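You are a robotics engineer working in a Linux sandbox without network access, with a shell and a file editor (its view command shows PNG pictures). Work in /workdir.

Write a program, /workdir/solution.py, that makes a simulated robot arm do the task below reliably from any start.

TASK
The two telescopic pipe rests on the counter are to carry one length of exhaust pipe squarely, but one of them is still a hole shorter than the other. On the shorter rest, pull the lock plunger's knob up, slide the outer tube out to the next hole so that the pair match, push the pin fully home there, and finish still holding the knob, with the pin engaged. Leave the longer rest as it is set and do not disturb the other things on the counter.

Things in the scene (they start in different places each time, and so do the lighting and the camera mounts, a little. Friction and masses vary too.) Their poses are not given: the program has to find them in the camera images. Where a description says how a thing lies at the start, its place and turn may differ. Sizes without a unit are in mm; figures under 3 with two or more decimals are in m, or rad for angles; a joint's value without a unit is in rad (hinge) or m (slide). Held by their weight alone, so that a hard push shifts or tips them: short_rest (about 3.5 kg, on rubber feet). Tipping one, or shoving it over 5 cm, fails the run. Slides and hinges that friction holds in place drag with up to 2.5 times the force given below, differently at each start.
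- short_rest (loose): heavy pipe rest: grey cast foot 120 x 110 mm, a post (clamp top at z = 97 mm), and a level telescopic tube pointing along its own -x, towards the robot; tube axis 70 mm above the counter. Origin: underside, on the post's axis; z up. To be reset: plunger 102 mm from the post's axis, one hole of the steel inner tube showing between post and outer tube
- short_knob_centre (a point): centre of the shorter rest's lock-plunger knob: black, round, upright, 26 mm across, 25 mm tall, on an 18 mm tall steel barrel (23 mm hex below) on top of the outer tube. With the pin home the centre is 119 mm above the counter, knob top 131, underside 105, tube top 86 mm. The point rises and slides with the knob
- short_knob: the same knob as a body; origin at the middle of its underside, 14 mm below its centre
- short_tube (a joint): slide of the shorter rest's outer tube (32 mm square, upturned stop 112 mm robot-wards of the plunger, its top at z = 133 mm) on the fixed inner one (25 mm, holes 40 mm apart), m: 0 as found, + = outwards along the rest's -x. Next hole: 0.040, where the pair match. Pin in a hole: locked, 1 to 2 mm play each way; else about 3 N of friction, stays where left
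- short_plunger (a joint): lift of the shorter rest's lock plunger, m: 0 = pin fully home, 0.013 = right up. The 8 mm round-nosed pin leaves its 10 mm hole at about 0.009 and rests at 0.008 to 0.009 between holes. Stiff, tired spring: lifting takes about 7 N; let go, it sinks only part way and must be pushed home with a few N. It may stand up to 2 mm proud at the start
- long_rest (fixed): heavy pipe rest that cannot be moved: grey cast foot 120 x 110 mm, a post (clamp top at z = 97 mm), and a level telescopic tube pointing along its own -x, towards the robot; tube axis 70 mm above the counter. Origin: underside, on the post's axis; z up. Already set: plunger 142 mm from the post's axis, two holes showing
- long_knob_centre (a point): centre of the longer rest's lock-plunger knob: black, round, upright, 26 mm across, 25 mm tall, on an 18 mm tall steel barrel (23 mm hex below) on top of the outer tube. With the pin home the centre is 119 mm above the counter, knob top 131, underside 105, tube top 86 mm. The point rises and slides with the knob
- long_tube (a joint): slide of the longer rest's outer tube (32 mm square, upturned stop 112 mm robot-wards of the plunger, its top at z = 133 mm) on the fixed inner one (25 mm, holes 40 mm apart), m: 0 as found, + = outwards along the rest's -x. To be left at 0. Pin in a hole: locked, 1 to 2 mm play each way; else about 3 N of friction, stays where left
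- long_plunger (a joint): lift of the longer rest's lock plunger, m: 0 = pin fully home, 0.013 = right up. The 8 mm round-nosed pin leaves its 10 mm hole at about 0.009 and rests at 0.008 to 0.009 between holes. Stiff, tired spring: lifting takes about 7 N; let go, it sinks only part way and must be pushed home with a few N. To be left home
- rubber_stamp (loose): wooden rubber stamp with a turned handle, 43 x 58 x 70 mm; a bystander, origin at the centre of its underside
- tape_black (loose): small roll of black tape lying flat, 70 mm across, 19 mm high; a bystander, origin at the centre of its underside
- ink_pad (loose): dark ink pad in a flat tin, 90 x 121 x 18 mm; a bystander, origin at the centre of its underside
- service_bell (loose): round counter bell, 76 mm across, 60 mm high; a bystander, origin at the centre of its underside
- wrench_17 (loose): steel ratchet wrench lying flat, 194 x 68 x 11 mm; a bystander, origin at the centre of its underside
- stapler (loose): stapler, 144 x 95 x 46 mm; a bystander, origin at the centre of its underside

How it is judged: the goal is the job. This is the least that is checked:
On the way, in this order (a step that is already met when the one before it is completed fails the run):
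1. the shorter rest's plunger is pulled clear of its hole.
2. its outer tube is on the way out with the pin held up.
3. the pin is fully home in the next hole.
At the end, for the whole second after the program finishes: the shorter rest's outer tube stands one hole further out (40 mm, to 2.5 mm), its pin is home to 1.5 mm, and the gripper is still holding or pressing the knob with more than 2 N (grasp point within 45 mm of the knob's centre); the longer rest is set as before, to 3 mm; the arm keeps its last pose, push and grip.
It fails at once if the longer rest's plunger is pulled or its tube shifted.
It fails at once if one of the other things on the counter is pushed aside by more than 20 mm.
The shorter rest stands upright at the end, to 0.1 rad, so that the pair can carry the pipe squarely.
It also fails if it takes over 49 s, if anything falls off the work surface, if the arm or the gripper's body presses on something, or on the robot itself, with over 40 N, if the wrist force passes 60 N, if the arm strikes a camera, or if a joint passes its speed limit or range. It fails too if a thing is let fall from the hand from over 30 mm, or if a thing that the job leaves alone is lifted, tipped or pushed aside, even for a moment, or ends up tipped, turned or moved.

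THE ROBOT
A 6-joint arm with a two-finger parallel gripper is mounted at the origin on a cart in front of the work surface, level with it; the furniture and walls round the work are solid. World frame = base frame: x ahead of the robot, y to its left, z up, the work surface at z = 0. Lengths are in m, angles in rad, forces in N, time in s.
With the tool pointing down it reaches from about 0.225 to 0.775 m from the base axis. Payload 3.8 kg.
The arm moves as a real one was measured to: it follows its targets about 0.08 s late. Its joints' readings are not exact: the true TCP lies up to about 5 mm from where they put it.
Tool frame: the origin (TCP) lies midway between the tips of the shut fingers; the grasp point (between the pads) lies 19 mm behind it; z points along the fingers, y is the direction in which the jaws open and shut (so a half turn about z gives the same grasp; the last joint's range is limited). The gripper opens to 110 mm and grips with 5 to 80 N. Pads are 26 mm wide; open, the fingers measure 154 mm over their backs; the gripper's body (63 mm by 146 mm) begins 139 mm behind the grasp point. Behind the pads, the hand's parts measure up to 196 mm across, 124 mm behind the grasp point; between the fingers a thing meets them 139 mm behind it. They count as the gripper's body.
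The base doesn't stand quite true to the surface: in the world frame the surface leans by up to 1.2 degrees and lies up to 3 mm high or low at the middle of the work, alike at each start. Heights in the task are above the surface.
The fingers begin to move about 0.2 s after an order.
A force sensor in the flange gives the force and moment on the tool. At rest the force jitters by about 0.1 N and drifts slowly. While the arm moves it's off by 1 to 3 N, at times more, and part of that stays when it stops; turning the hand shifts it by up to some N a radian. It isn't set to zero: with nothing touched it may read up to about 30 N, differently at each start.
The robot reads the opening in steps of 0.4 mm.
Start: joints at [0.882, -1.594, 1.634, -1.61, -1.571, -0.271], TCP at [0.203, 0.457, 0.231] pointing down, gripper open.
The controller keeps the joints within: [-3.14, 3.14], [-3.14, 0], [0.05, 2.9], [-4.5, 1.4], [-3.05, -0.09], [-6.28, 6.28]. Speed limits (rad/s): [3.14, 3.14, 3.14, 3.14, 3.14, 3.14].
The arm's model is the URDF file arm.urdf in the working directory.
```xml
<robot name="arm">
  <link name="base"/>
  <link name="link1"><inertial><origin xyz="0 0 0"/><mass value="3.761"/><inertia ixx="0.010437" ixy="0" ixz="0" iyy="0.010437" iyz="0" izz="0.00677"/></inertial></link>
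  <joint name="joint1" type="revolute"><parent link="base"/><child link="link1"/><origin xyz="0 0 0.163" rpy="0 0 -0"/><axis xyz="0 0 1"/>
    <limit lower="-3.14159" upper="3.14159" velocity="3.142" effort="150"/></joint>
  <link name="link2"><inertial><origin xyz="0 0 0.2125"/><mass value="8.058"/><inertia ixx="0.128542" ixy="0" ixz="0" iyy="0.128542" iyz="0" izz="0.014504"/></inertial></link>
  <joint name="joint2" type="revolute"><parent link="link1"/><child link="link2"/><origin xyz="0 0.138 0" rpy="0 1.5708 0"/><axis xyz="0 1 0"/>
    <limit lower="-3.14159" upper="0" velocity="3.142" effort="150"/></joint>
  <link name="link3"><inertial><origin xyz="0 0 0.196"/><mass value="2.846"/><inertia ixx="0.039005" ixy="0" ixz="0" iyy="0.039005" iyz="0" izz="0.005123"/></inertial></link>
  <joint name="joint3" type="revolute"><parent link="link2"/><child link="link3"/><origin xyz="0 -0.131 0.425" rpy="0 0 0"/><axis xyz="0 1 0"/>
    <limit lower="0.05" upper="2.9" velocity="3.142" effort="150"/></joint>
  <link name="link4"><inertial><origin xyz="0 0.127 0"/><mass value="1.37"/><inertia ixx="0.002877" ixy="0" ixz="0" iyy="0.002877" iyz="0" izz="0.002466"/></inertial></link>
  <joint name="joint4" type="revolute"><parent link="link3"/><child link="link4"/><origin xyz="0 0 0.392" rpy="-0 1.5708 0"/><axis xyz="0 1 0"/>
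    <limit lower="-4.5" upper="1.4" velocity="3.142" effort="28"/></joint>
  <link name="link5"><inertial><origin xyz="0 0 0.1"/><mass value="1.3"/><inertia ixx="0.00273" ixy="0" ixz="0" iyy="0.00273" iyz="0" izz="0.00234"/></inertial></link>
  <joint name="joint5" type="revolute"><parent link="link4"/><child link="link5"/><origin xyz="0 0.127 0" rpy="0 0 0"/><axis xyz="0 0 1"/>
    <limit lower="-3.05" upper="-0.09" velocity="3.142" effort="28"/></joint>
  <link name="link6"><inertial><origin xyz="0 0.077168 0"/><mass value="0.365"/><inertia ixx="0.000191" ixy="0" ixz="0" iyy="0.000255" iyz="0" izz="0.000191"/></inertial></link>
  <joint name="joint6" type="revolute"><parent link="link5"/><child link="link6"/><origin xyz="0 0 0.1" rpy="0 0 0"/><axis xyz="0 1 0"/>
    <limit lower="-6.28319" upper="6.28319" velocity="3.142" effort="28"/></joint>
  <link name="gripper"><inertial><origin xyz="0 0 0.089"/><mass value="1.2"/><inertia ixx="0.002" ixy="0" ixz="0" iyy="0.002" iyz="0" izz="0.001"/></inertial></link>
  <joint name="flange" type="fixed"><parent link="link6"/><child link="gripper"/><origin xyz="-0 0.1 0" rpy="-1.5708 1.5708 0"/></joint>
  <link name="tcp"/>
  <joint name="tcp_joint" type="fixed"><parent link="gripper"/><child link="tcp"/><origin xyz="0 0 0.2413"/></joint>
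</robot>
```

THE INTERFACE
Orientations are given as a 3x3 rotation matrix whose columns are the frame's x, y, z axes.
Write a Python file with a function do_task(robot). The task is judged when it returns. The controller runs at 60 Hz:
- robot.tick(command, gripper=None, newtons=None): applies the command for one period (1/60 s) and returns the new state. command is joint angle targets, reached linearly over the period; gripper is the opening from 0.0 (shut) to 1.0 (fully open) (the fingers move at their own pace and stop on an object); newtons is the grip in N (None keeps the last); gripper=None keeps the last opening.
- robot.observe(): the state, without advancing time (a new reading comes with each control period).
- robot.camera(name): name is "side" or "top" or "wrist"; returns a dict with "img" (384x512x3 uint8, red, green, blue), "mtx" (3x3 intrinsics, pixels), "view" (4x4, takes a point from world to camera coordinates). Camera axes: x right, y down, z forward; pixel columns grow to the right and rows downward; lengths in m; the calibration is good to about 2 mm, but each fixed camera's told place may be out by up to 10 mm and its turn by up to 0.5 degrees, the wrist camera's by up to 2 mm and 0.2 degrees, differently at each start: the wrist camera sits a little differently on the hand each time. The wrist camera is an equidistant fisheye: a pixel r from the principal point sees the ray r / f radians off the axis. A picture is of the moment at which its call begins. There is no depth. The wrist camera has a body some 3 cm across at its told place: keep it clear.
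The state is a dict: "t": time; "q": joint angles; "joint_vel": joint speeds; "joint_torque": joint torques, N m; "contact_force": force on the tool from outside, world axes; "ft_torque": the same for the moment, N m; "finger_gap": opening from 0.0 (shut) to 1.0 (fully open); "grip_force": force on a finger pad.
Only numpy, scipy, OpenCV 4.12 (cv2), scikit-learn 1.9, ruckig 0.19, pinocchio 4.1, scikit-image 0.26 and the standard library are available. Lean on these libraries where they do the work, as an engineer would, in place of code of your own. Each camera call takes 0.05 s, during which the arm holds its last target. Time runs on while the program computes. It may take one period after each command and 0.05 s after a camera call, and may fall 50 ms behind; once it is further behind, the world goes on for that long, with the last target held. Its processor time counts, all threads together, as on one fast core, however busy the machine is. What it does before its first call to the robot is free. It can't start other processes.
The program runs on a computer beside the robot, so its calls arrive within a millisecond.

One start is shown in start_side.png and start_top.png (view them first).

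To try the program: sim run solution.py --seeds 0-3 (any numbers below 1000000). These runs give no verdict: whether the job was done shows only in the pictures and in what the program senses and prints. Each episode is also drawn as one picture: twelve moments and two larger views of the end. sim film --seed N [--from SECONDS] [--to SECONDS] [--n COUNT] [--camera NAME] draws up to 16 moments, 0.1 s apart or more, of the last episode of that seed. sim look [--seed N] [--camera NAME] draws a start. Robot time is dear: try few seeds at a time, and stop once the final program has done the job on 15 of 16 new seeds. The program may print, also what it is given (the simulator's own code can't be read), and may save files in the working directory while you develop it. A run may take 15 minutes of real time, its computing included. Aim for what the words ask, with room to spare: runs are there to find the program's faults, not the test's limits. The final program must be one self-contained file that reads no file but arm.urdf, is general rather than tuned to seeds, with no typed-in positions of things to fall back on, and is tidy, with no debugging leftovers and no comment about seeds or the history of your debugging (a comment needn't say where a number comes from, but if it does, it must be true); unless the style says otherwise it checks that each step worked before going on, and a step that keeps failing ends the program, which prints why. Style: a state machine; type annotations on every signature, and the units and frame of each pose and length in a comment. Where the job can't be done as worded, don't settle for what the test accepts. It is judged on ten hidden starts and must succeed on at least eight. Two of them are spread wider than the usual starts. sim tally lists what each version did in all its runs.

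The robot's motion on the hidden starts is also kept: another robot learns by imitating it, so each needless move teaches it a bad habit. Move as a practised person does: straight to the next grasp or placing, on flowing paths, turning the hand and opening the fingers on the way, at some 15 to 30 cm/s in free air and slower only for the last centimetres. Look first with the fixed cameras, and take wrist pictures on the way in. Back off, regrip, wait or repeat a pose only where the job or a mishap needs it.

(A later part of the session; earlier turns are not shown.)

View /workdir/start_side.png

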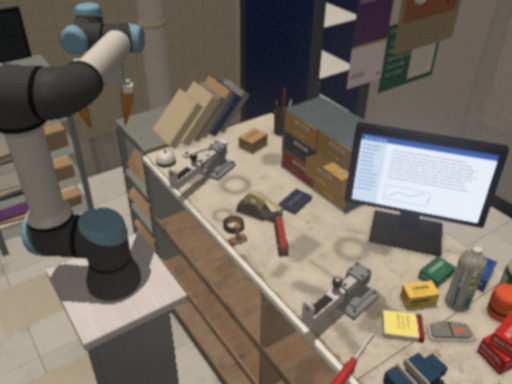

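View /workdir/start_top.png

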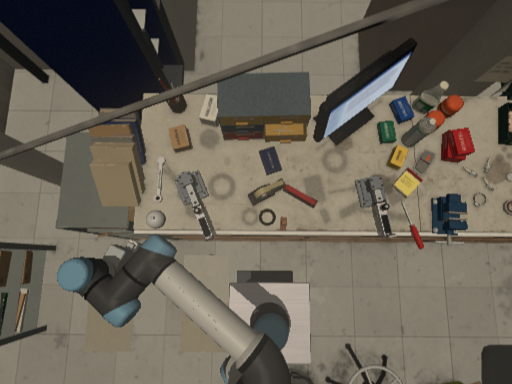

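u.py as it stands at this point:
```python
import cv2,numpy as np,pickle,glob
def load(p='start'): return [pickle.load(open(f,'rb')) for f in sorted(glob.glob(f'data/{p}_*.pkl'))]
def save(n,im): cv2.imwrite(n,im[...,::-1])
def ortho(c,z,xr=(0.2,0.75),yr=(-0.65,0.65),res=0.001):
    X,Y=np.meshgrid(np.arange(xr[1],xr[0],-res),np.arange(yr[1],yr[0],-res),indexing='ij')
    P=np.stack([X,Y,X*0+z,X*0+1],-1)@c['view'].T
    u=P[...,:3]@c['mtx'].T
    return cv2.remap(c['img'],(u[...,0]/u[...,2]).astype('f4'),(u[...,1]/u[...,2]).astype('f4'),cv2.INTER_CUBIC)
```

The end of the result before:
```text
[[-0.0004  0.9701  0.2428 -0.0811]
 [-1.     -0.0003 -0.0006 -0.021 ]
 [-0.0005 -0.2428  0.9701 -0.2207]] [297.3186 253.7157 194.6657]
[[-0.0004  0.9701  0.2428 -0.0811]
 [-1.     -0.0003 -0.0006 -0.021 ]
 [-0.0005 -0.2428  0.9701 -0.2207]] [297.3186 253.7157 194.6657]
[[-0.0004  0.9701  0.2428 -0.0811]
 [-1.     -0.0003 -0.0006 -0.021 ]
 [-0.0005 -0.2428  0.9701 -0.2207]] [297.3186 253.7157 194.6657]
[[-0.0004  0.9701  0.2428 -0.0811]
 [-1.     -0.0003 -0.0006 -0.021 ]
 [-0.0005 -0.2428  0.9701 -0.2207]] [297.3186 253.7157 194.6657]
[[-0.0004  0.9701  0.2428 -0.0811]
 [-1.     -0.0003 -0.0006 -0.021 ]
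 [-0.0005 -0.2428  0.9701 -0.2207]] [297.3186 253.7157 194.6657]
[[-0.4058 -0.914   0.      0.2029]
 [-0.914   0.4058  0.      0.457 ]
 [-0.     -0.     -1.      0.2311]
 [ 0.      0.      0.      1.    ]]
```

```bash
cd /workdir; cat > ex1.py <<'E'
import numpy as np, pickle, time, pinocchio as pin
M=pin.buildModelFromUrdf('arm.urdf'); Dt=M.createData(); F=M.getFrameId('tcp')
def fk(q):
    pin.framesForwardKinematics(M,Dt,np.asarray(q,float)); return Dt.oMf[F].homogeneous.copy()
def ik(T,q):
    q=np.array(q,float)
    for _ in range(30):
        C=fk(q); e=np.r_[T[:3,3]-C[:3,3],pin.log3(T[:3,:3]@C[:3,:3].T)]
        if np.abs(e).max()<1e-7: break
        q+=np.linalg.solve(pin.computeFrameJacobian(M,Dt,q,F,pin.LOCAL_WORLD_ALIGNED),e)
    return q
def pose(x,y,z,a):
    T=np.eye(4);c,s=np.cos(a),np.sin(a);T[:3,:3]=[[-c,-s,0],[-s,c,0],[0,0,-1]];T[:3,3]=x,y,z;return T
def do_task(robot):
    q=robot.observe()['q'].copy(); cur=np.r_[fk(q)[:3,3],1.153]; out=[]; log=[]
    for tgt,T,g in [((.40,0,.25,0.3),1.8,1),((.45,-.37,.25,-.05),1.5,.5),((.515,-.372,.22,-.05),.7,.5),((.515,-.372,.16,-.05),.7,.5),((.45,-.29,.18,-.9),1.2,.5),((.50,-.33,.18,-1.6),1.0,0.0)]:
        n=int(T*60);tgt=np.array(tgt)
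        for i in range(1,n+15):
            s=min(i/n,1);s=s**3*(10-15*s+6*s*s);q=ik(pose(*(cur+(tgt-cur)*s)),q);st=robot.tick(q,g);log.append((q,st))
        cur=tgt;c=robot.camera('wrist');c['s']=robot.observe();out.append(c)
    pickle.dump((out,log),open('data/ex1.pkl','wb'))
E
sim run ex1.py --seeds 0; python -c "
from u import *
o,l=pickle.load(open('data/ex1.pkl','rb'))
r=[cv2.resize(c['img'],None,fx=1.8,fy=1.8,interpolation=cv2.INTER_CUBIC) for c in o]
save('m.png',np.vstack([np.hstack(r[i:i+2]) for i in (0,2,4)]))"
```

View /workdir/m.png

```text
seed 0: ran (9.9 s)
  peaks (forces smoothed over 0.04 s; joint_speed as a share of its limit): {'wrist_N': 1.48, 'joint_speed': 0.46}
seed 0 drawn, picture: /workdir/pics/film_13_0.png
1 run
```

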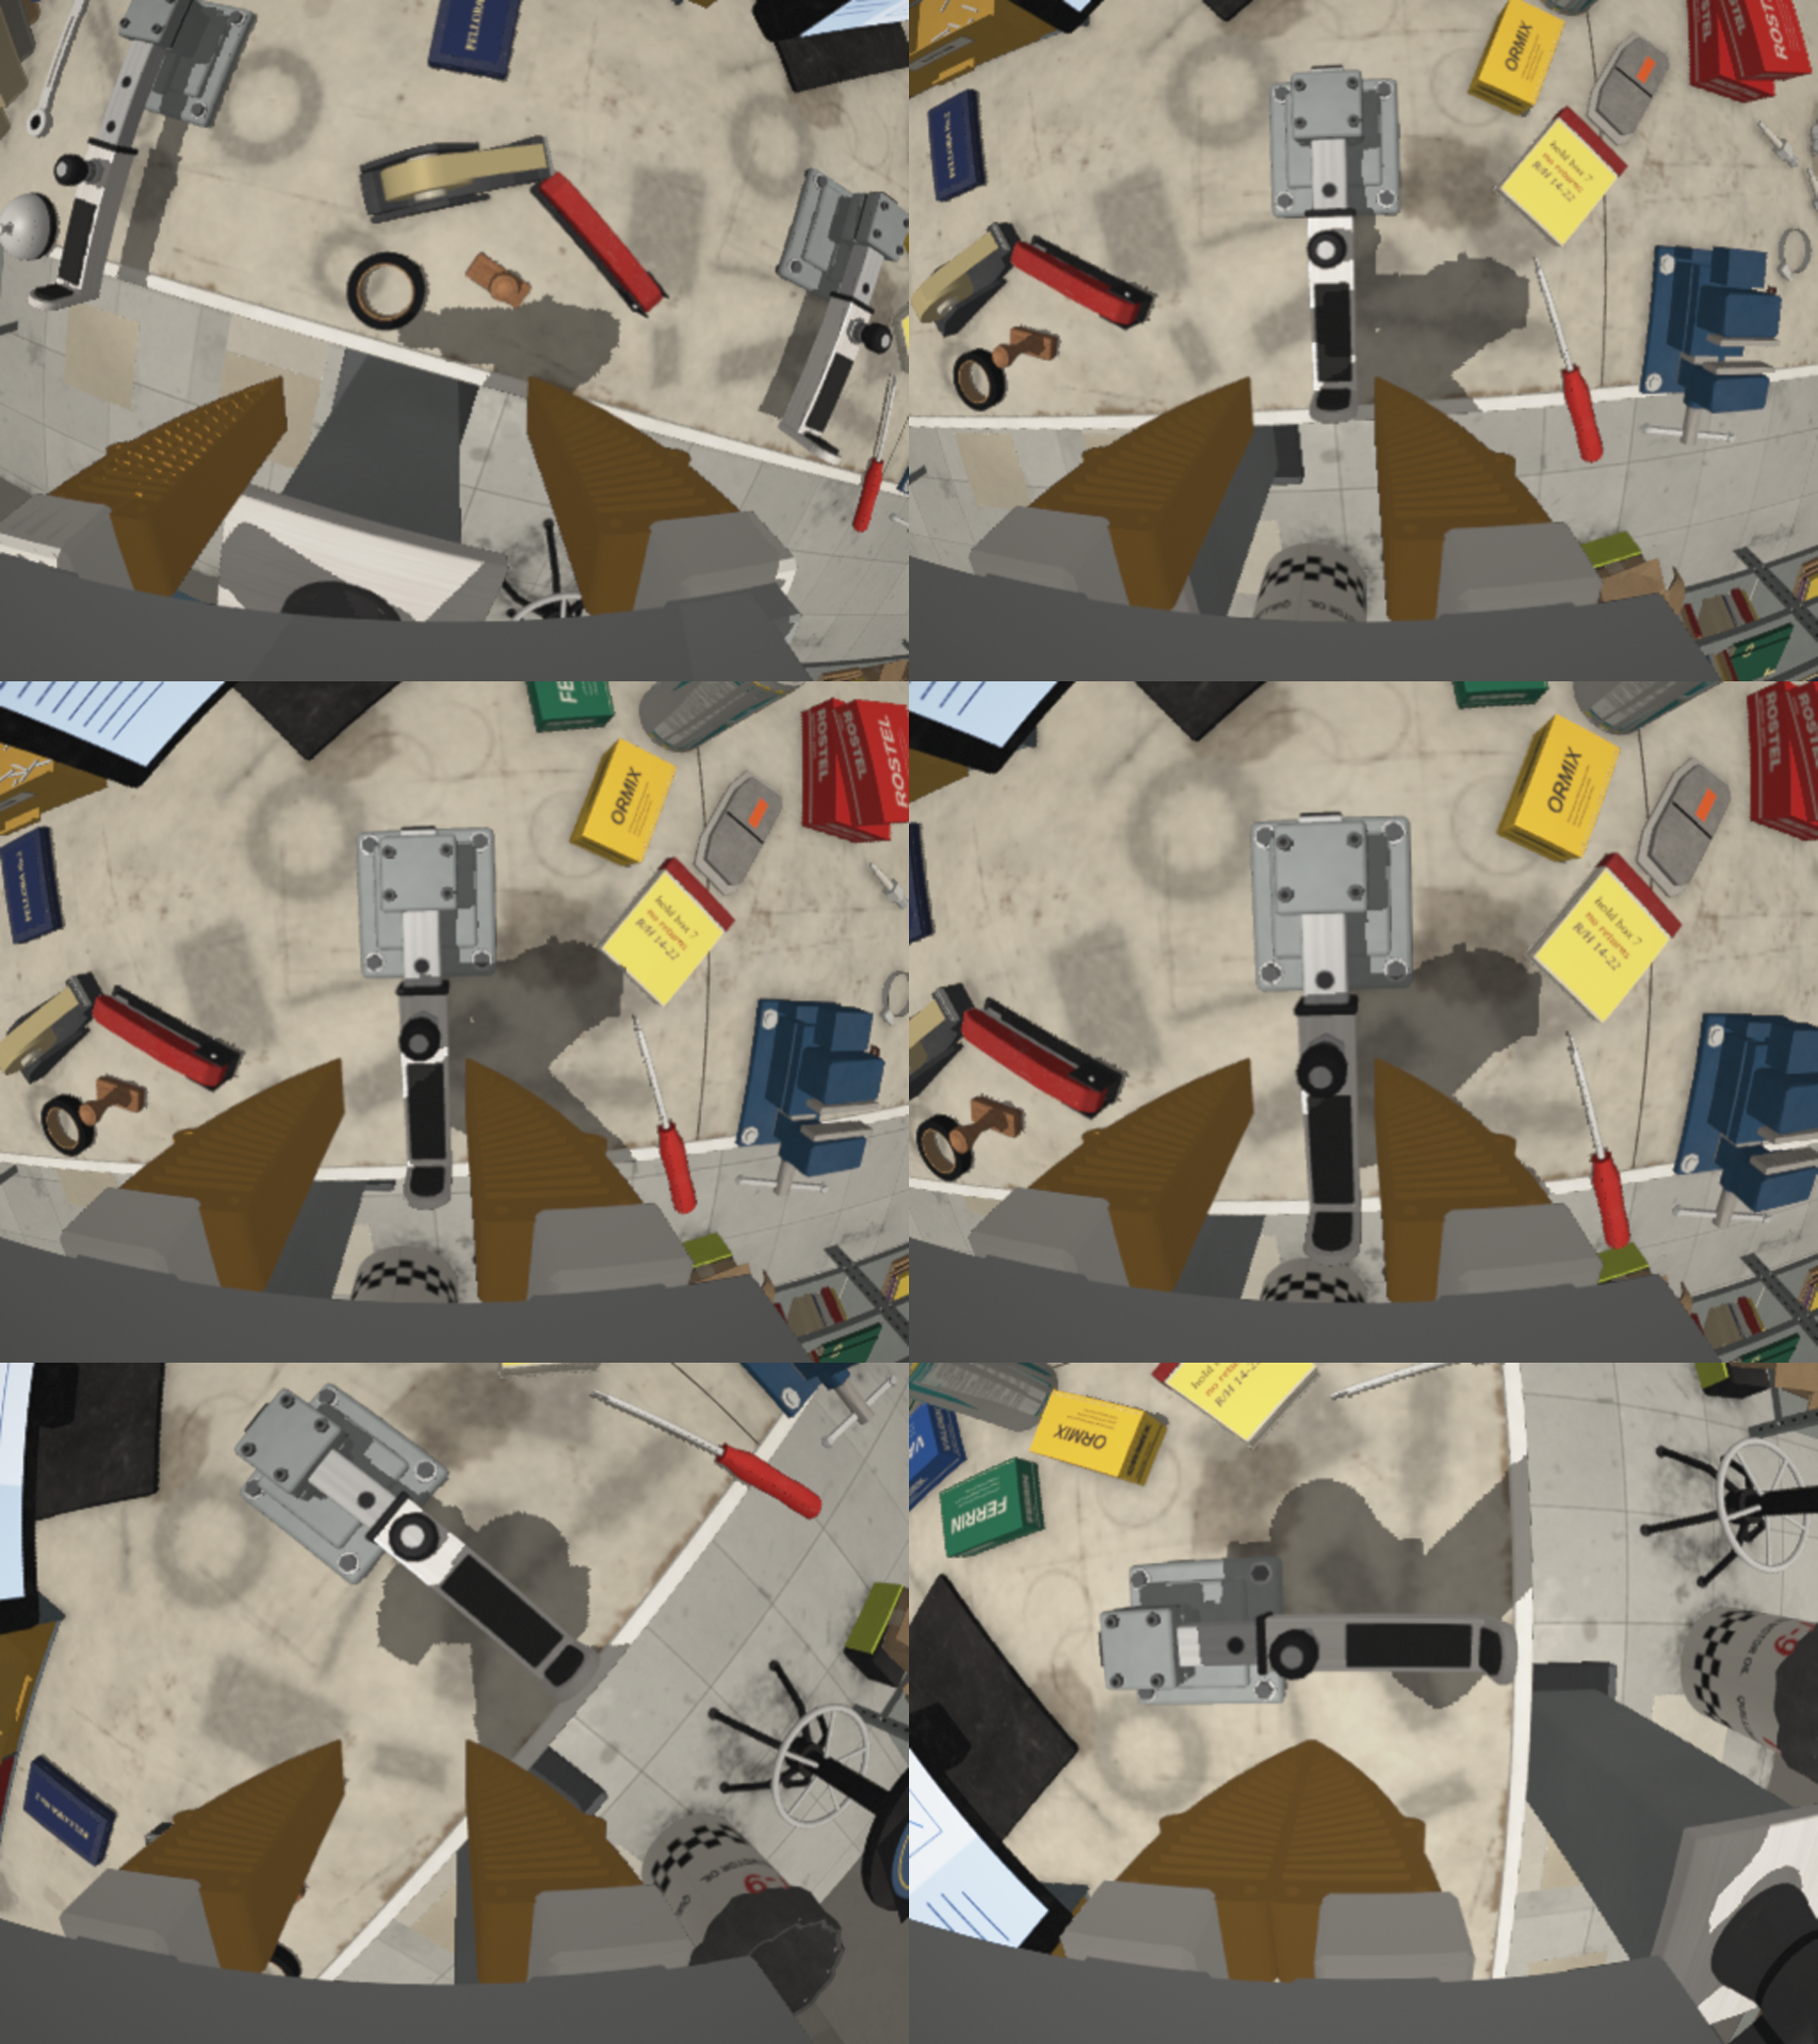

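```bash
cd /workdir; cat >> u.py <<'E'
def proj(c,P,fish=True):
    p=P@c['view'][:3,:3].T+c['view'][:3,3];K=c['mtx']
    if fish:
        r=np.hypot(p[...,0],p[...,1]);n=p[...,:2]*(np.arctan2(r,p[...,2])/r)[...,None]
    else: n=p[...,:2]/p[...,2:]
    return n*K[0,0]+K[:2,2]
def ray(c,uv):
    K=c['mtx'];n=(np.array(uv)-K[:2,2])/K[0,0];t=np.linalg.norm(n);d=np.r_[n/t*np.sin(t),np.cos(t)];T=np.linalg.inv(c['view']);return T[:3,3],T[:3,:3]@d
E
python -c "
from u import *
o,l=pickle.load(open('data/ex1.pkl','rb'))
rows=[]
for i in (1,3,4,5):
    c=o[i];x,y=np.meshgrid(np.arange(.37,.68,.0002),np.arange(-.33,-.42,-.0002))
    uv=proj(c,np.stack([x,y,x*0+.086],-1)).astype('f4')
    rows.append(cv2.remap(c['img'],uv[...,0],uv[...,1],cv2.INTER_CUBIC))
save('m.png',np.vstack(rows))
save('m2.png',np.vstack([np.hstack([cv2.resize(o[3]['img'][60:330,170:300],None,fx=5,fy=5,interpolation=cv2.INTER_CUBIC),cv2.resize(o[0]['img'][0:180,0:150],(1125,1350),interpolation=cv2.INTER_CUBIC)])]))"
```

View /workdir/m.png

View /workdir/m2.png

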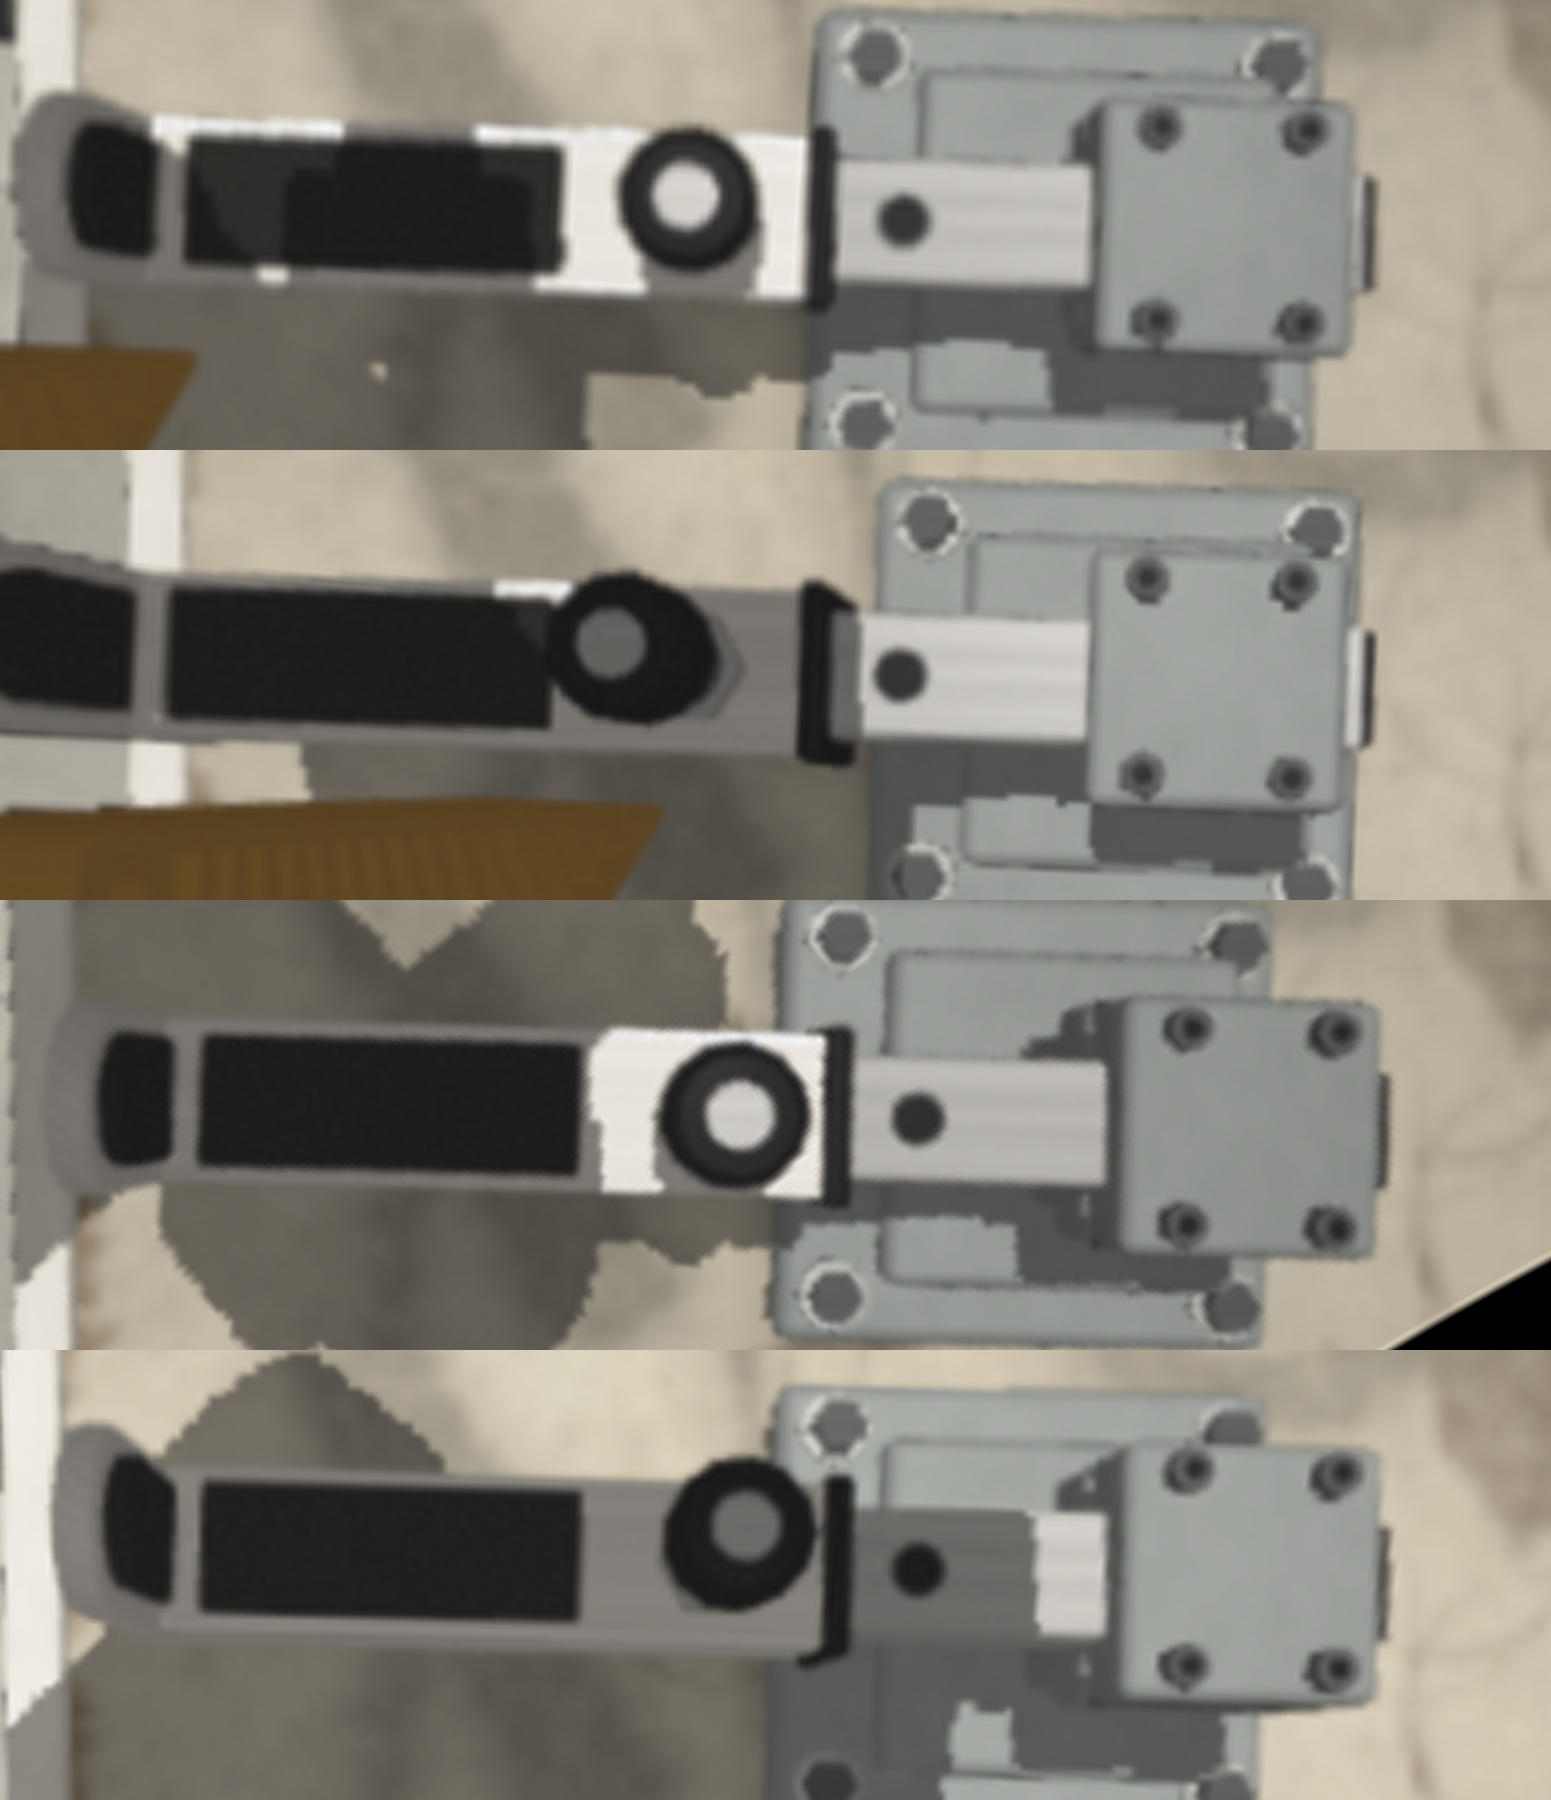

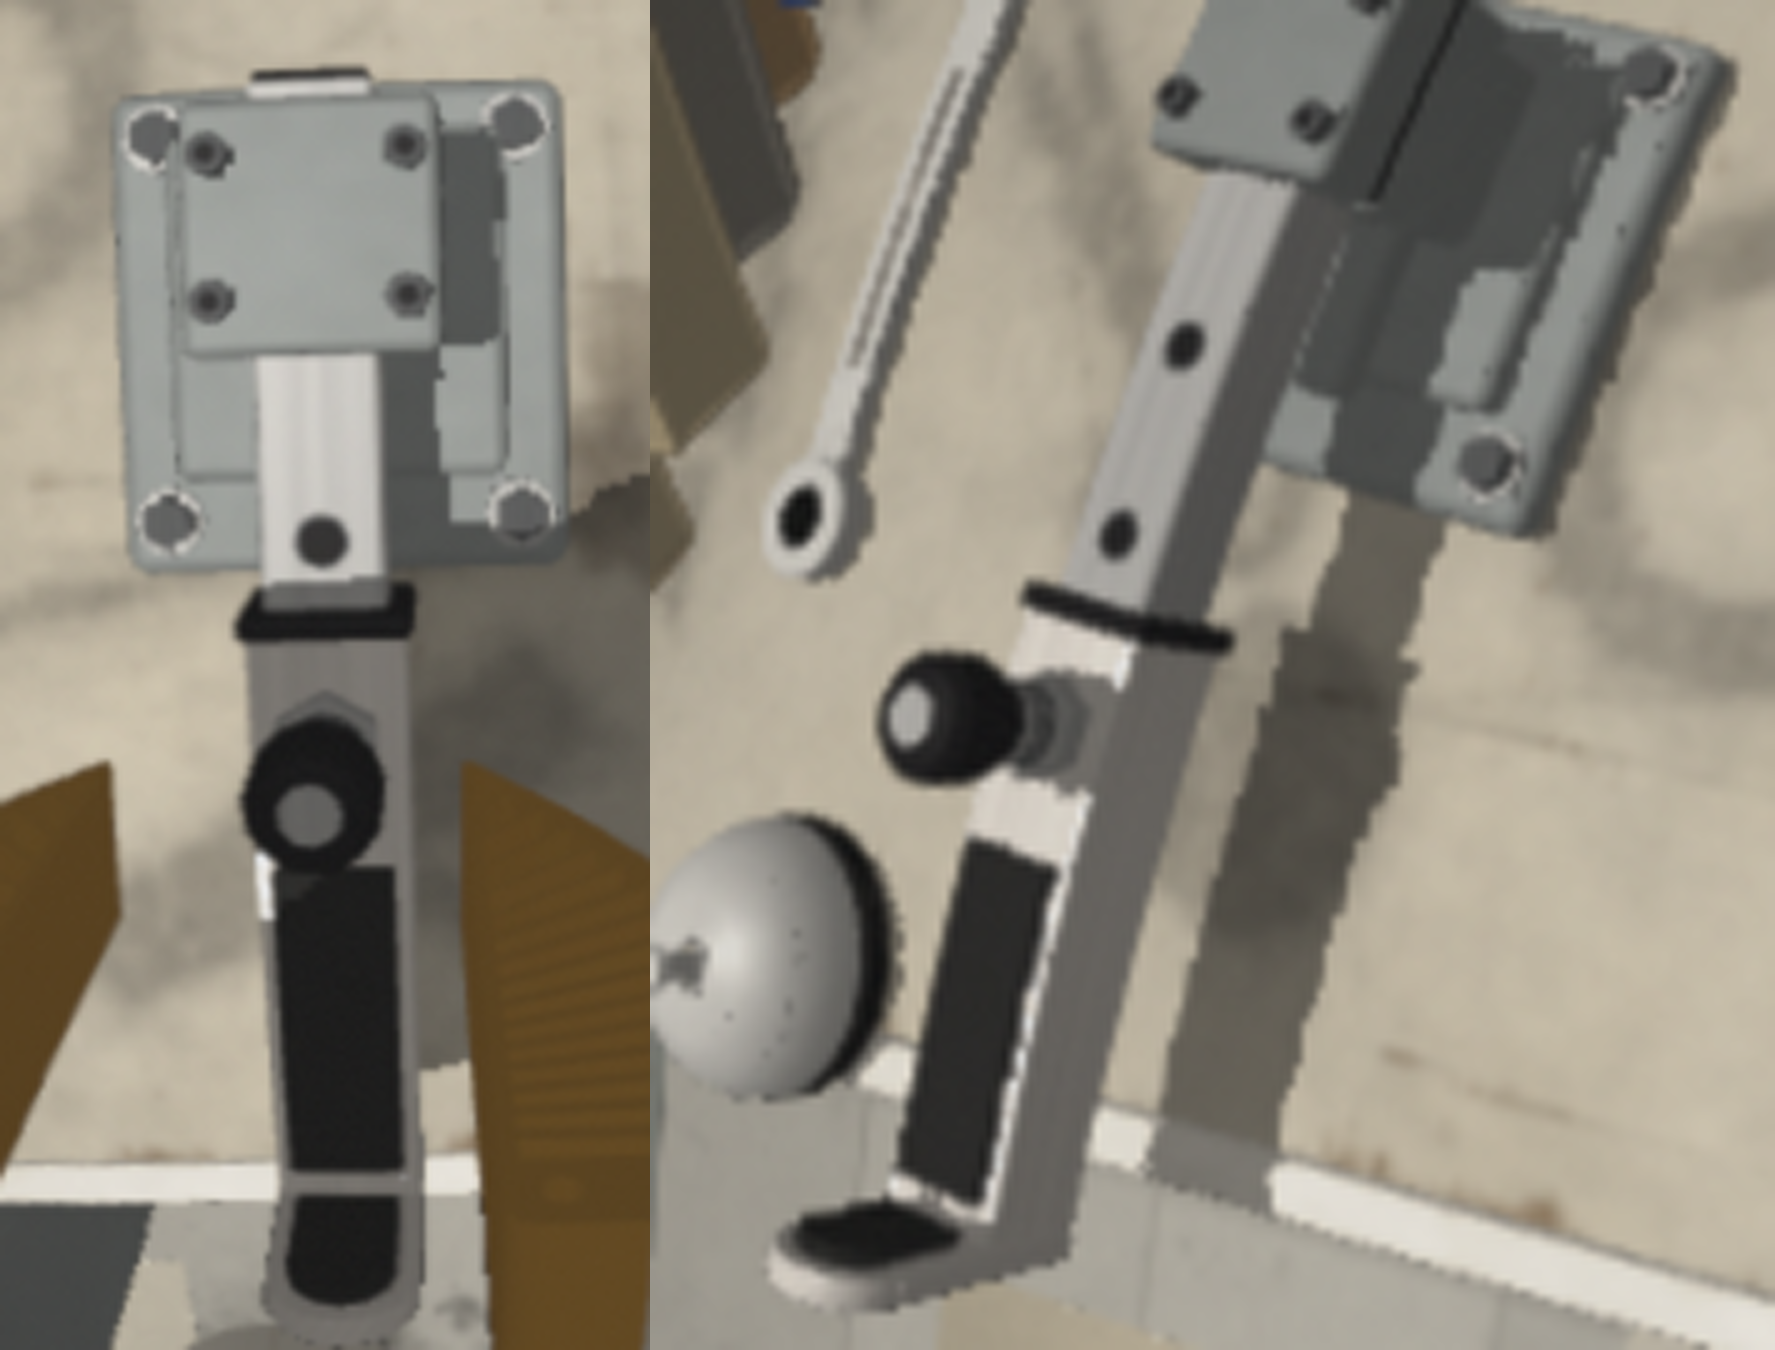

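```bash
cd /workdir; cat > vis.py <<'E'
from __future__ import annotations

from dataclasses import dataclass, replace
from enum import Enum, auto
from typing import Any, Callable

import cv2
import numpy as np
import pinocchio as pin
from ruckig import InputParameter, OutputParameter, Ruckig, Synchronization
from scipy.ndimage import map_coordinates
from scipy.optimize import least_squares

cv2.setNumThreads(1)

# The rest, in m. Knob frame: origin on the counter under the plunger, +x along the tube to the post, z up.
SHORT, LONG = 0.102, 0.142      # plunger to post axis
PITCH = LONG - SHORT            # hole spacing
TUBE_TOP, INNER_TOP, CLAMP_TOP = 0.086, 0.0825, 0.097
KNOB_CENTRE, KNOB_TOP, KNOB_WIDTH = 0.119, 0.131, 0.026
PAD = (-0.1035, -0.0275, 0.013, 0.088)  # rubber pad: x from, x to, half width, z
COLLAR = (0.0215, 0.0265, 0.017, 0.087)  # black collar on the outer tube's mouth, likewise
BOLT = (0.014, 0.0185, 0.101, 0.004)   # clamp bolts: x, y from the post's axis, z, radius
CAP_RADIUS, HOLE_RADIUS = 0.006, 0.005


class Failure(Exception):
    """A step did not work; the message says why."""


@dataclass(frozen=True)
class Rest:
    """Where a pipe rest stands."""
    origin: np.ndarray  # of its knob frame, world frame, m
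    yaw: float          # of its knob frame about world z, rad
    length: float       # plunger to post axis, m

    @property
    def axes(self) -> np.ndarray:
        """Axes of the knob frame in the world frame, as columns."""
        return pin.rpy.rpyToMatrix(0.0, 0.0, self.yaw)

    def to_world(self, points: np.ndarray) -> np.ndarray:
        """Knob frame to world frame, m."""
        return points @ self.axes.T + self.origin


class Picture:
    """A camera picture with its calibration."""

    def __init__(self, shot: dict[str, np.ndarray], fisheye: bool) -> None:
        self.rgb = shot["img"]
        self.log_rgb = np.log(self.rgb.astype(np.float32) + 15.0)  # a shadow only adds a constant
        self.mtx, self.view, self.fisheye = shot["mtx"], shot["view"], fisheye
        self.eye = np.linalg.inv(self.view)[:3, 3]  # world frame, m

    def project(self, points: np.ndarray) -> np.ndarray:
        """World points (m) to pixels (column, row)."""
        p = points @ self.view[:3, :3].T + self.view[:3, 3]
        if self.fisheye:
            r = np.hypot(p[..., 0], p[..., 1]) + 1e-12
            scale = np.arctan2(r, p[..., 2]) / r
        else:
            scale = 1.0 / p[..., 2]
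        return p[..., :2] * scale[..., None] * np.diag(self.mtx)[:2] + self.mtx[:2, 2]

    def plan_view(self, rest: Rest, corner: np.ndarray, size: np.ndarray, step: float) -> np.ndarray:
        """Resample on the plane of the tube's top: `size` pixels of `step` m from `corner` (knob frame, m)."""
        x, y = np.meshgrid(corner[0] + step * np.arange(size[0]), corner[1] + step * np.arange(size[1]))
        pixels = self.project(rest.to_world(np.dstack([x, y, np.full_like(x, TUBE_TOP)])))
        return cv2.remap(self.log_rgb, pixels.astype(np.float32), None, cv2.INTER_LINEAR,
                         borderMode=cv2.BORDER_REPLICATE)


def box(x0: float, x1: float, half_width: float, z: float) -> np.ndarray:
    """Corners of a level rectangle on the tube's axis; knob frame, m."""
    return np.array([[x0, -half_width, z], [x1, -half_width, z], [x1, half_width, z], [x0, half_width, z]])


def disc(x: float, y: float, z: float, radius: float, count: int = 16) -> np.ndarray:
    """Points round a level circle, anticlockwise; knob frame, m."""
    angle = np.linspace(0.0, 2.0 * np.pi, count, endpoint=False)
    return np.column_stack([x + radius * np.cos(angle), y + radius * np.sin(angle), np.full(count, z)])


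def bolts(length: float) -> list[tuple[float, float]]:
    """Centres (x, y) of the clamp's bolts; knob frame, m."""
    return [(length + i * BOLT[0], j * BOLT[1]) for i in (-1, 1) for j in (-1, 1)]


def holes(length: float) -> np.ndarray:
    """x of the holes that show in the inner tube; knob frame, m."""
    return np.arange(length - SHORT + PITCH, COLLAR[1] + HOLE_RADIUS, -PITCH)


def draw_rest(length: float, eye: np.ndarray, corner: np.ndarray, size: np.ndarray,
              step: float) -> tuple[np.ndarray, np.ndarray]:
    """The plan view expected of a rest from `eye` (knob frame, m), and the mask of the rest in it."""
    counter, cast, steel, bright, dark, black = ((175, 165, 145), (130, 137, 133), (185, 183, 180),
                                                 (205, 200, 195), (60, 60, 60), (25, 25, 25))
    faces = [(box(length - 0.080, length + 0.040, 0.055, 0.014), cast),
             (box(0.0, length, 0.0125, INNER_TOP), steel),
             *[(disc(x, 0.0, INNER_TOP, HOLE_RADIUS), black) for x in holes(length)],
             (box(-0.112, COLLAR[0], 0.016, TUBE_TOP), bright), (box(*PAD), black), (box(*COLLAR), black),
             (box(length - 0.024, length + 0.024, 0.024, CLAMP_TOP), cast),
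             *[(disc(x, y, BOLT[2], BOLT[3]), dark) for x, y in bolts(length)],
             (disc(0.0, 0.0, KNOB_CENTRE, KNOB_WIDTH / 2), black), (disc(0.0, 0.0, KNOB_TOP, CAP_RADIUS), steel)]
    fine = 3  # drawn this much finer, then averaged down
    canvas = np.zeros((size[1] * fine, size[0] * fine, 4), np.uint8)
    cv2.rectangle(canvas, (0, 0), tuple(int(n) for n in size * fine), (*counter, 0), -1)
    for points, colour in faces:
        flat = eye[:2] + (points[:, :2] - eye[:2]) * (eye[2] - TUBE_TOP) / (eye[2] - points[:, 2:])
        pixels = ((flat - corner) / step + 0.5) * fine - 0.5
        cv2.fillConvexPoly(canvas, np.round(pixels).astype(np.int32), (*colour, 255))
    small = cv2.GaussianBlur(cv2.resize(canvas, None, fx=1 / fine, fy=1 / fine, interpolation=cv2.INTER_AREA),
                             (0, 0), 0.7)
    return np.log(small[..., :3].astype(np.float32) + 15.0), (small[..., 3] > 40).astype(np.float32)


def match_rest(picture: Picture, guess: Rest, reach: float, step: float) -> tuple[float, Rest]:
    """Shift a guess by up to `reach` m, in steps of `step` m, to where it correlates best with the picture."""
    corner = np.array([-0.112, -0.075])
    size = np.round(np.array([LONG + 0.185, 0.150]) / step).astype(int)
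    expected, mask = draw_rest(guess.length, (picture.eye - guess.origin) @ guess.axes, corner, size, step)
    margin = round(reach / step)
    seen = picture.plan_view(guess, corner - margin * step, size + 2 * margin, step)
    _, score, _, at = cv2.minMaxLoc(np.nan_to_num(cv2.matchTemplate(seen, expected, cv2.TM_CCOEFF_NORMED, mask=mask)))
    return score, replace(guess, origin=guess.to_world(np.append((np.array(at) - margin) * step, 0.0)))


def tube_candidates(picture: Picture, count: int) -> list[Rest]:
    """The places within the arm's reach that look most like an outer tube with its pad and knob."""
    step, corner, size = 0.003, np.array([-0.108, -0.024]), np.array([54, 17])
    tube = draw_rest(LONG, np.array([0.0, 0.0, 10.0]), corner, size, step)[0].mean(axis=2)
    world, low = Rest(np.zeros(3), 0.0, LONG), np.array([0.15, -0.70])
    seen = picture.plan_view(world, low, np.array([230, 467]), step).mean(axis=2)
    peaks = []
    for yaw in np.radians(np.arange(-84.0, 85.0, 6.0)):
        turn = pin.rpy.rpyToMatrix(0.0, 0.0, yaw)[:2, :2]
        outline = np.array([[0, 0], [1, 0], [0, 1], [1, 1]]) * seen.shape[::-1] @ turn
        to_seen = np.column_stack([turn, turn @ outline.min(axis=0)])
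        turned = cv2.warpAffine(seen, to_seen, tuple(int(n) for n in np.ptp(outline, axis=0)),
                                flags=cv2.INTER_LINEAR | cv2.WARP_INVERSE_MAP, borderMode=cv2.BORDER_CONSTANT,
                                borderValue=float(seen.mean()))
        scores = cv2.matchTemplate(turned, tube, cv2.TM_CCOEFF_NORMED)
        for _ in range(3):
            _, score, _, at = cv2.minMaxLoc(scores)
            cv2.circle(scores, at, 20, -1.0, -1)
            place = low + step * to_seen @ np.append(np.array(at) - corner / step, 1.0)
            peaks.append((score, Rest(np.append(place, 0.0), yaw, LONG)))
    found: list[Rest] = []
    for _, rest in sorted(peaks, key=lambda peak: -peak[0]):
        if all(np.linalg.norm(rest.origin - other.origin) > 0.04 for other in found):
            found.append(rest)
    return found[:count]
E
cat > t1.py <<'E'
from u import *; from vis import *; import time,sys
ims=[]
for d in load():
    p=Picture(d['top'],False);t=time.process_time()
    cs=tube_candidates(p,5);t1=time.process_time()-t
    s=''
    im=ortho(d['top'],.086,xr=(.25,.75),res=.002)
    for c in cs:
        r=[max((match_rest(p,replace(c,length=L,yaw=c.yaw+a),.012,.003) for a in np.radians([-4,-2,0,2,4])),key=lambda m:m[0]) for L in (SHORT,LONG)]
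        b=max(r,key=lambda m:m[0])
        s+=f' | {r[0][0]:.2f} {r[1][0]:.2f} ({b[1].origin[0]:.3f},{b[1].origin[1]:.3f},{np.degrees(b[1].yaw):.0f})'
        if b[0]>.6:
            P=b[1].to_world(np.array([[0,0,0],[b[1].length,0,0]]));P=np.c_[(.65-P[:,1])/.002,(.75-P[:,0])/.002].astype(int)
            cv2.line(im,P[0],P[1],(255,0,0) if b[1].length==SHORT else (0,0,255))
    print(f'{t1:.2f} {time.process_time()-t:.2f}',s);ims.append(im)
save('m.png',np.vstack([np.hstack(ims[i:i+2]) for i in range(0,12,2)]))
E
python t1.py
```

View /workdir/m.png

```text
0.35 0.99  | 0.84 0.79 (0.513,-0.373,-2) | 0.70 0.71 (0.459,0.311,-4) | 0.42 0.30 (0.697,0.286,-76) | 0.19 0.10 (0.656,-0.363,-10) | 0.53 0.25 (0.649,-0.441,56)
0.31 1.08  | 0.68 0.68 (0.543,0.253,-40) | 0.82 0.78 (0.433,-0.293,-18) | 0.68 0.65 (0.636,-0.435,74) | 0.56 0.47 (0.690,0.286,-82) | 0.35 0.31 (0.823,-0.615,-88)
0.31 1.04  | 0.59 0.49 (0.670,0.300,-82) | 0.46 0.39 (0.728,-0.689,-2) | 0.83 0.76 (0.437,0.245,40) | 0.72 0.73 (0.387,-0.263,-10) | 0.59 0.54 (0.379,-0.515,28)
0.24 0.90  | 0.76 0.74 (0.453,0.255,2) | 0.52 0.44 (0.681,0.281,-82) | 0.75 0.75 (0.472,-0.349,-28) | 0.12 0.02 (0.854,0.518,-10) | 0.58 0.53 (0.386,-0.545,28)
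0.24 0.94  | 0.79 0.81 (0.481,0.239,10) | 0.39 0.29 (0.681,0.287,-76) | 0.32 0.20 (0.858,0.523,-10) | 0.48 0.25 (0.858,-0.492,26) | 0.73 0.71 (0.522,-0.355,4)
0.26 0.88  | 0.87 0.80 (0.448,0.194,6) | 0.40 0.28 (0.688,0.286,-76) | 0.74 0.74 (0.476,-0.202,-10) | 0.20 0.17 (0.854,0.521,-10) | 0.56 0.61 (0.792,0.313,82)
0.26 0.96  | 0.62 0.54 (0.677,0.283,-82) | 0.21 0.17 (0.855,0.524,-10) | 0.65 0.66 (0.537,-0.357,16) | 0.64 0.63 (0.472,0.363,2) | 0.56 0.37 (0.647,-0.439,62)
0.28 0.90  | 0.65 0.66 (0.418,0.385,-10) | 0.42 0.31 (0.689,0.293,-76) | 0.69 0.35 (0.596,-0.249,20) | 0.62 0.63 (0.420,-0.319,4) | 0.22 0.11 (0.855,0.527,-10)
0.26 1.00  | 0.78 0.79 (0.456,0.288,28) | 0.43 0.30 (0.689,0.284,-76) | 0.75 0.71 (0.433,-0.313,-26) | 0.19 0.13 (0.854,0.521,-10) | -0.00 0.01 (0.408,-0.429,88)
0.28 1.06  | 0.41 0.32 (0.698,0.293,-76) | 0.63 0.65 (0.504,-0.337,28) | 0.72 0.72 (0.572,0.242,-10) | 0.45 0.35 (0.642,-0.216,34) | 0.68 0.67 (0.188,0.153,88)
0.23 0.87  | 0.77 0.80 (0.527,0.138,14) | 0.39 0.34 (0.682,0.290,-82) | 0.45 0.37 (0.730,-0.698,-2) | 0.55 0.50 (0.386,-0.533,22) | 0.63 0.62 (0.527,-0.350,-14)
0.28 0.98  | 0.81 0.81 (0.405,-0.399,6) | 0.72 0.68 (0.534,0.264,16) | 0.69 0.44 (0.628,-0.443,56) | 0.40 0.32 (0.673,0.285,-76) | 0.13 0.07 (0.855,0.524,-10)
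```

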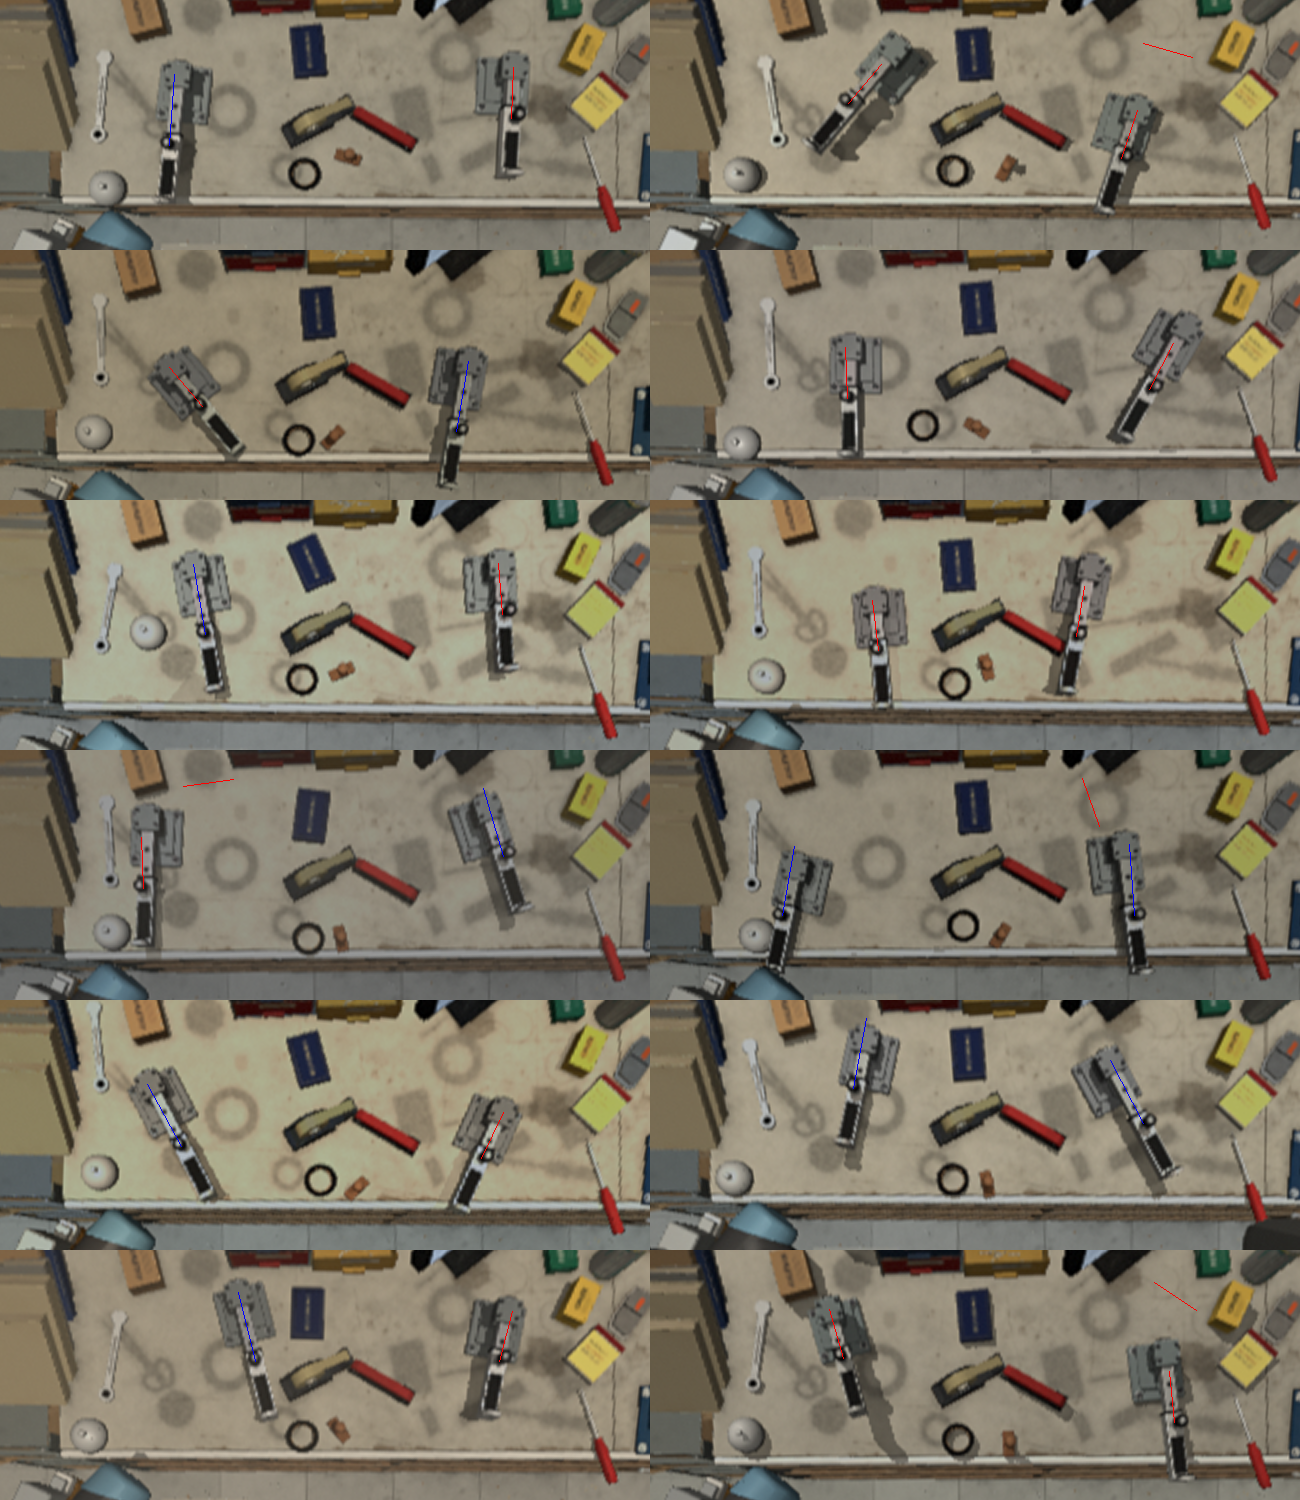

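```bash
cd /workdir; python - <<'E'
s=open('vis.py').read()
a=s.index('def draw_rest');
s=s[:a]+'''def detail(plan: np.ndarray, step: float) -> np.ndarray:
    """Edges and small marks of a plan view (`step` m a pixel), without its broad light and shade."""
    return plan - cv2.GaussianBlur(plan, (0, 0), SIG[0] / step)
SIG=[.005]

'''+s[a:]
s=s.replace('self.log_rgb = np.log(self.rgb.astype(np.float32) + 15.0)','self.shade = np.log(cv2.cvtColor(self.rgb, cv2.COLOR_RGB2GRAY).astype(np.float32) + 40.0)').replace('self.log_rgb','self.shade')
s=s.replace('''((175, 165, 145), (130, 137, 133), (185, 183, 180),
                                                 (205, 200, 195), (60, 60, 60), (25, 25, 25))''','165, 125, 180, 205, 55, 25')
s=s.replace('''canvas = np.zeros((size[1] * fine, size[0] * fine, 4), np.uint8)
    cv2.rectangle(canvas, (0, 0), tuple(int(n) for n in size * fine), (*counter, 0), -1)''','canvas = np.full(size[::-1] * fine, counter, np.uint8)').replace('(*colour, 255)','colour')
s=s.replace('return np.log(small[..., :3].astype(np.float32) + 15.0), (small[..., 3] > 40).astype(np.float32)','return np.log(small.astype(np.float32) + 40.0)')
s=s.replace('expected, mask = draw','expected = draw').replace('np.nan_to_num(cv2.matchTemplate(seen, expected, cv2.TM_CCOEFF_NORMED, mask=mask))','cv2.matchTemplate(detail(seen,step), detail(expected,step), cv2.TM_CCOEFF_NORMED)')
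s=s.replace('[0].mean(axis=2)','').replace('.mean(axis=2)','')
s=s.replace('''corner = np.array([-0.112, -0.075])
    size = np.round(np.array([LONG + 0.185, 0.150]) / step).astype(int)''','''corner = np.array([-0.112, -0.036])
    size = np.round(np.array([LONG + 0.145, 0.074]) / step).astype(int)''')
s=s.replace("    peaks = []","    tube, seen = detail(tube, step), detail(seen, step)\n    peaks = []")
open('vis.py','w').write(s)
E
sed -i 's/>.6:/>.45:/; s/,.012,.003)/,.010,.002)/' t1.py; python t1.py
```

```text
0.29 0.48  | 0.66 0.59 (0.514,-0.373,-2) | 0.22 0.21 (0.835,-0.489,6) | 0.59 0.64 (0.461,0.309,-6) | 0.14 0.16 (0.737,-0.082,-84) | 0.34 0.32 (0.728,0.026,8)
0.26 0.42  | 0.66 0.61 (0.435,-0.292,-18) | 0.30 0.28 (0.543,0.253,-34) | 0.17 0.19 (0.740,-0.078,-84) | 0.21 0.21 (0.839,-0.487,6) | 0.26 0.24 (0.642,0.540,20)
0.24 0.41  | 0.64 0.60 (0.438,0.244,40) | 0.32 0.32 (0.730,-0.694,-8) | 0.27 0.26 (0.682,-0.001,4) | 0.58 0.63 (0.388,-0.264,-10) | 0.15 0.18 (0.721,-0.067,-84)
0.24 0.40  | 0.56 0.52 (0.453,0.252,-2) | 0.52 0.56 (0.472,-0.350,-30) | 0.14 0.16 (0.733,-0.088,-84) | 0.27 0.25 (0.693,-0.021,4) | 0.19 0.19 (0.835,-0.494,8)
0.24 0.41  | 0.59 0.53 (0.523,-0.356,4) | 0.54 0.59 (0.480,0.240,10) | 0.30 0.29 (0.689,0.081,26) | 0.29 0.29 (0.723,-0.705,-8) | 0.16 0.17 (0.718,-0.078,-84)
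0.22 0.40  | 0.53 0.57 (0.476,-0.203,-10) | 0.58 0.54 (0.448,0.194,4) | 0.33 0.34 (0.700,0.022,4) | 0.23 0.23 (0.810,-0.410,-56) | 0.20 0.19 (0.824,-0.485,6)
0.26 0.44  | 0.61 0.57 (0.538,-0.354,18) | 0.33 0.31 (0.702,0.038,-6) | 0.26 0.22 (0.625,-0.258,16) | 0.54 0.59 (0.474,0.361,-2) | 0.27 0.27 (0.638,0.538,22)
0.23 0.38  | 0.34 0.32 (0.553,0.288,-12) | 0.42 0.41 (0.419,0.385,-10) | 0.53 0.57 (0.417,-0.317,8) | 0.19 0.18 (0.842,-0.492,2) | 0.16 0.19 (0.733,-0.079,-84)
0.25 0.41  | 0.59 0.55 (0.434,-0.314,-24) | 0.26 0.25 (0.584,-0.318,-24) | 0.28 0.26 (0.801,0.312,78) | 0.22 0.21 (0.831,-0.493,6) | 0.26 0.26 (0.848,-0.447,-50)
0.21 0.40  | 0.59 0.55 (0.572,0.239,-12) | 0.19 0.20 (0.838,-0.484,6) | 0.57 0.62 (0.502,-0.337,28) | 0.15 0.16 (0.740,-0.076,-84) | 0.21 0.22 (0.662,0.158,-14)
0.25 0.40  | 0.63 0.59 (0.529,-0.346,-10) | 0.32 0.32 (0.702,0.052,-2) | 0.26 0.25 (0.844,-0.437,-52) | 0.57 0.63 (0.527,0.138,14) | 0.29 0.27 (0.801,0.321,76)
0.23 0.37  | 0.15 0.17 (0.718,-0.080,-84) | 0.57 0.60 (0.403,-0.399,6) | 0.26 0.26 (0.838,-0.440,-50) | 0.52 0.52 (0.535,0.265,14) | 0.26 0.25 (0.759,0.077,-84)
```

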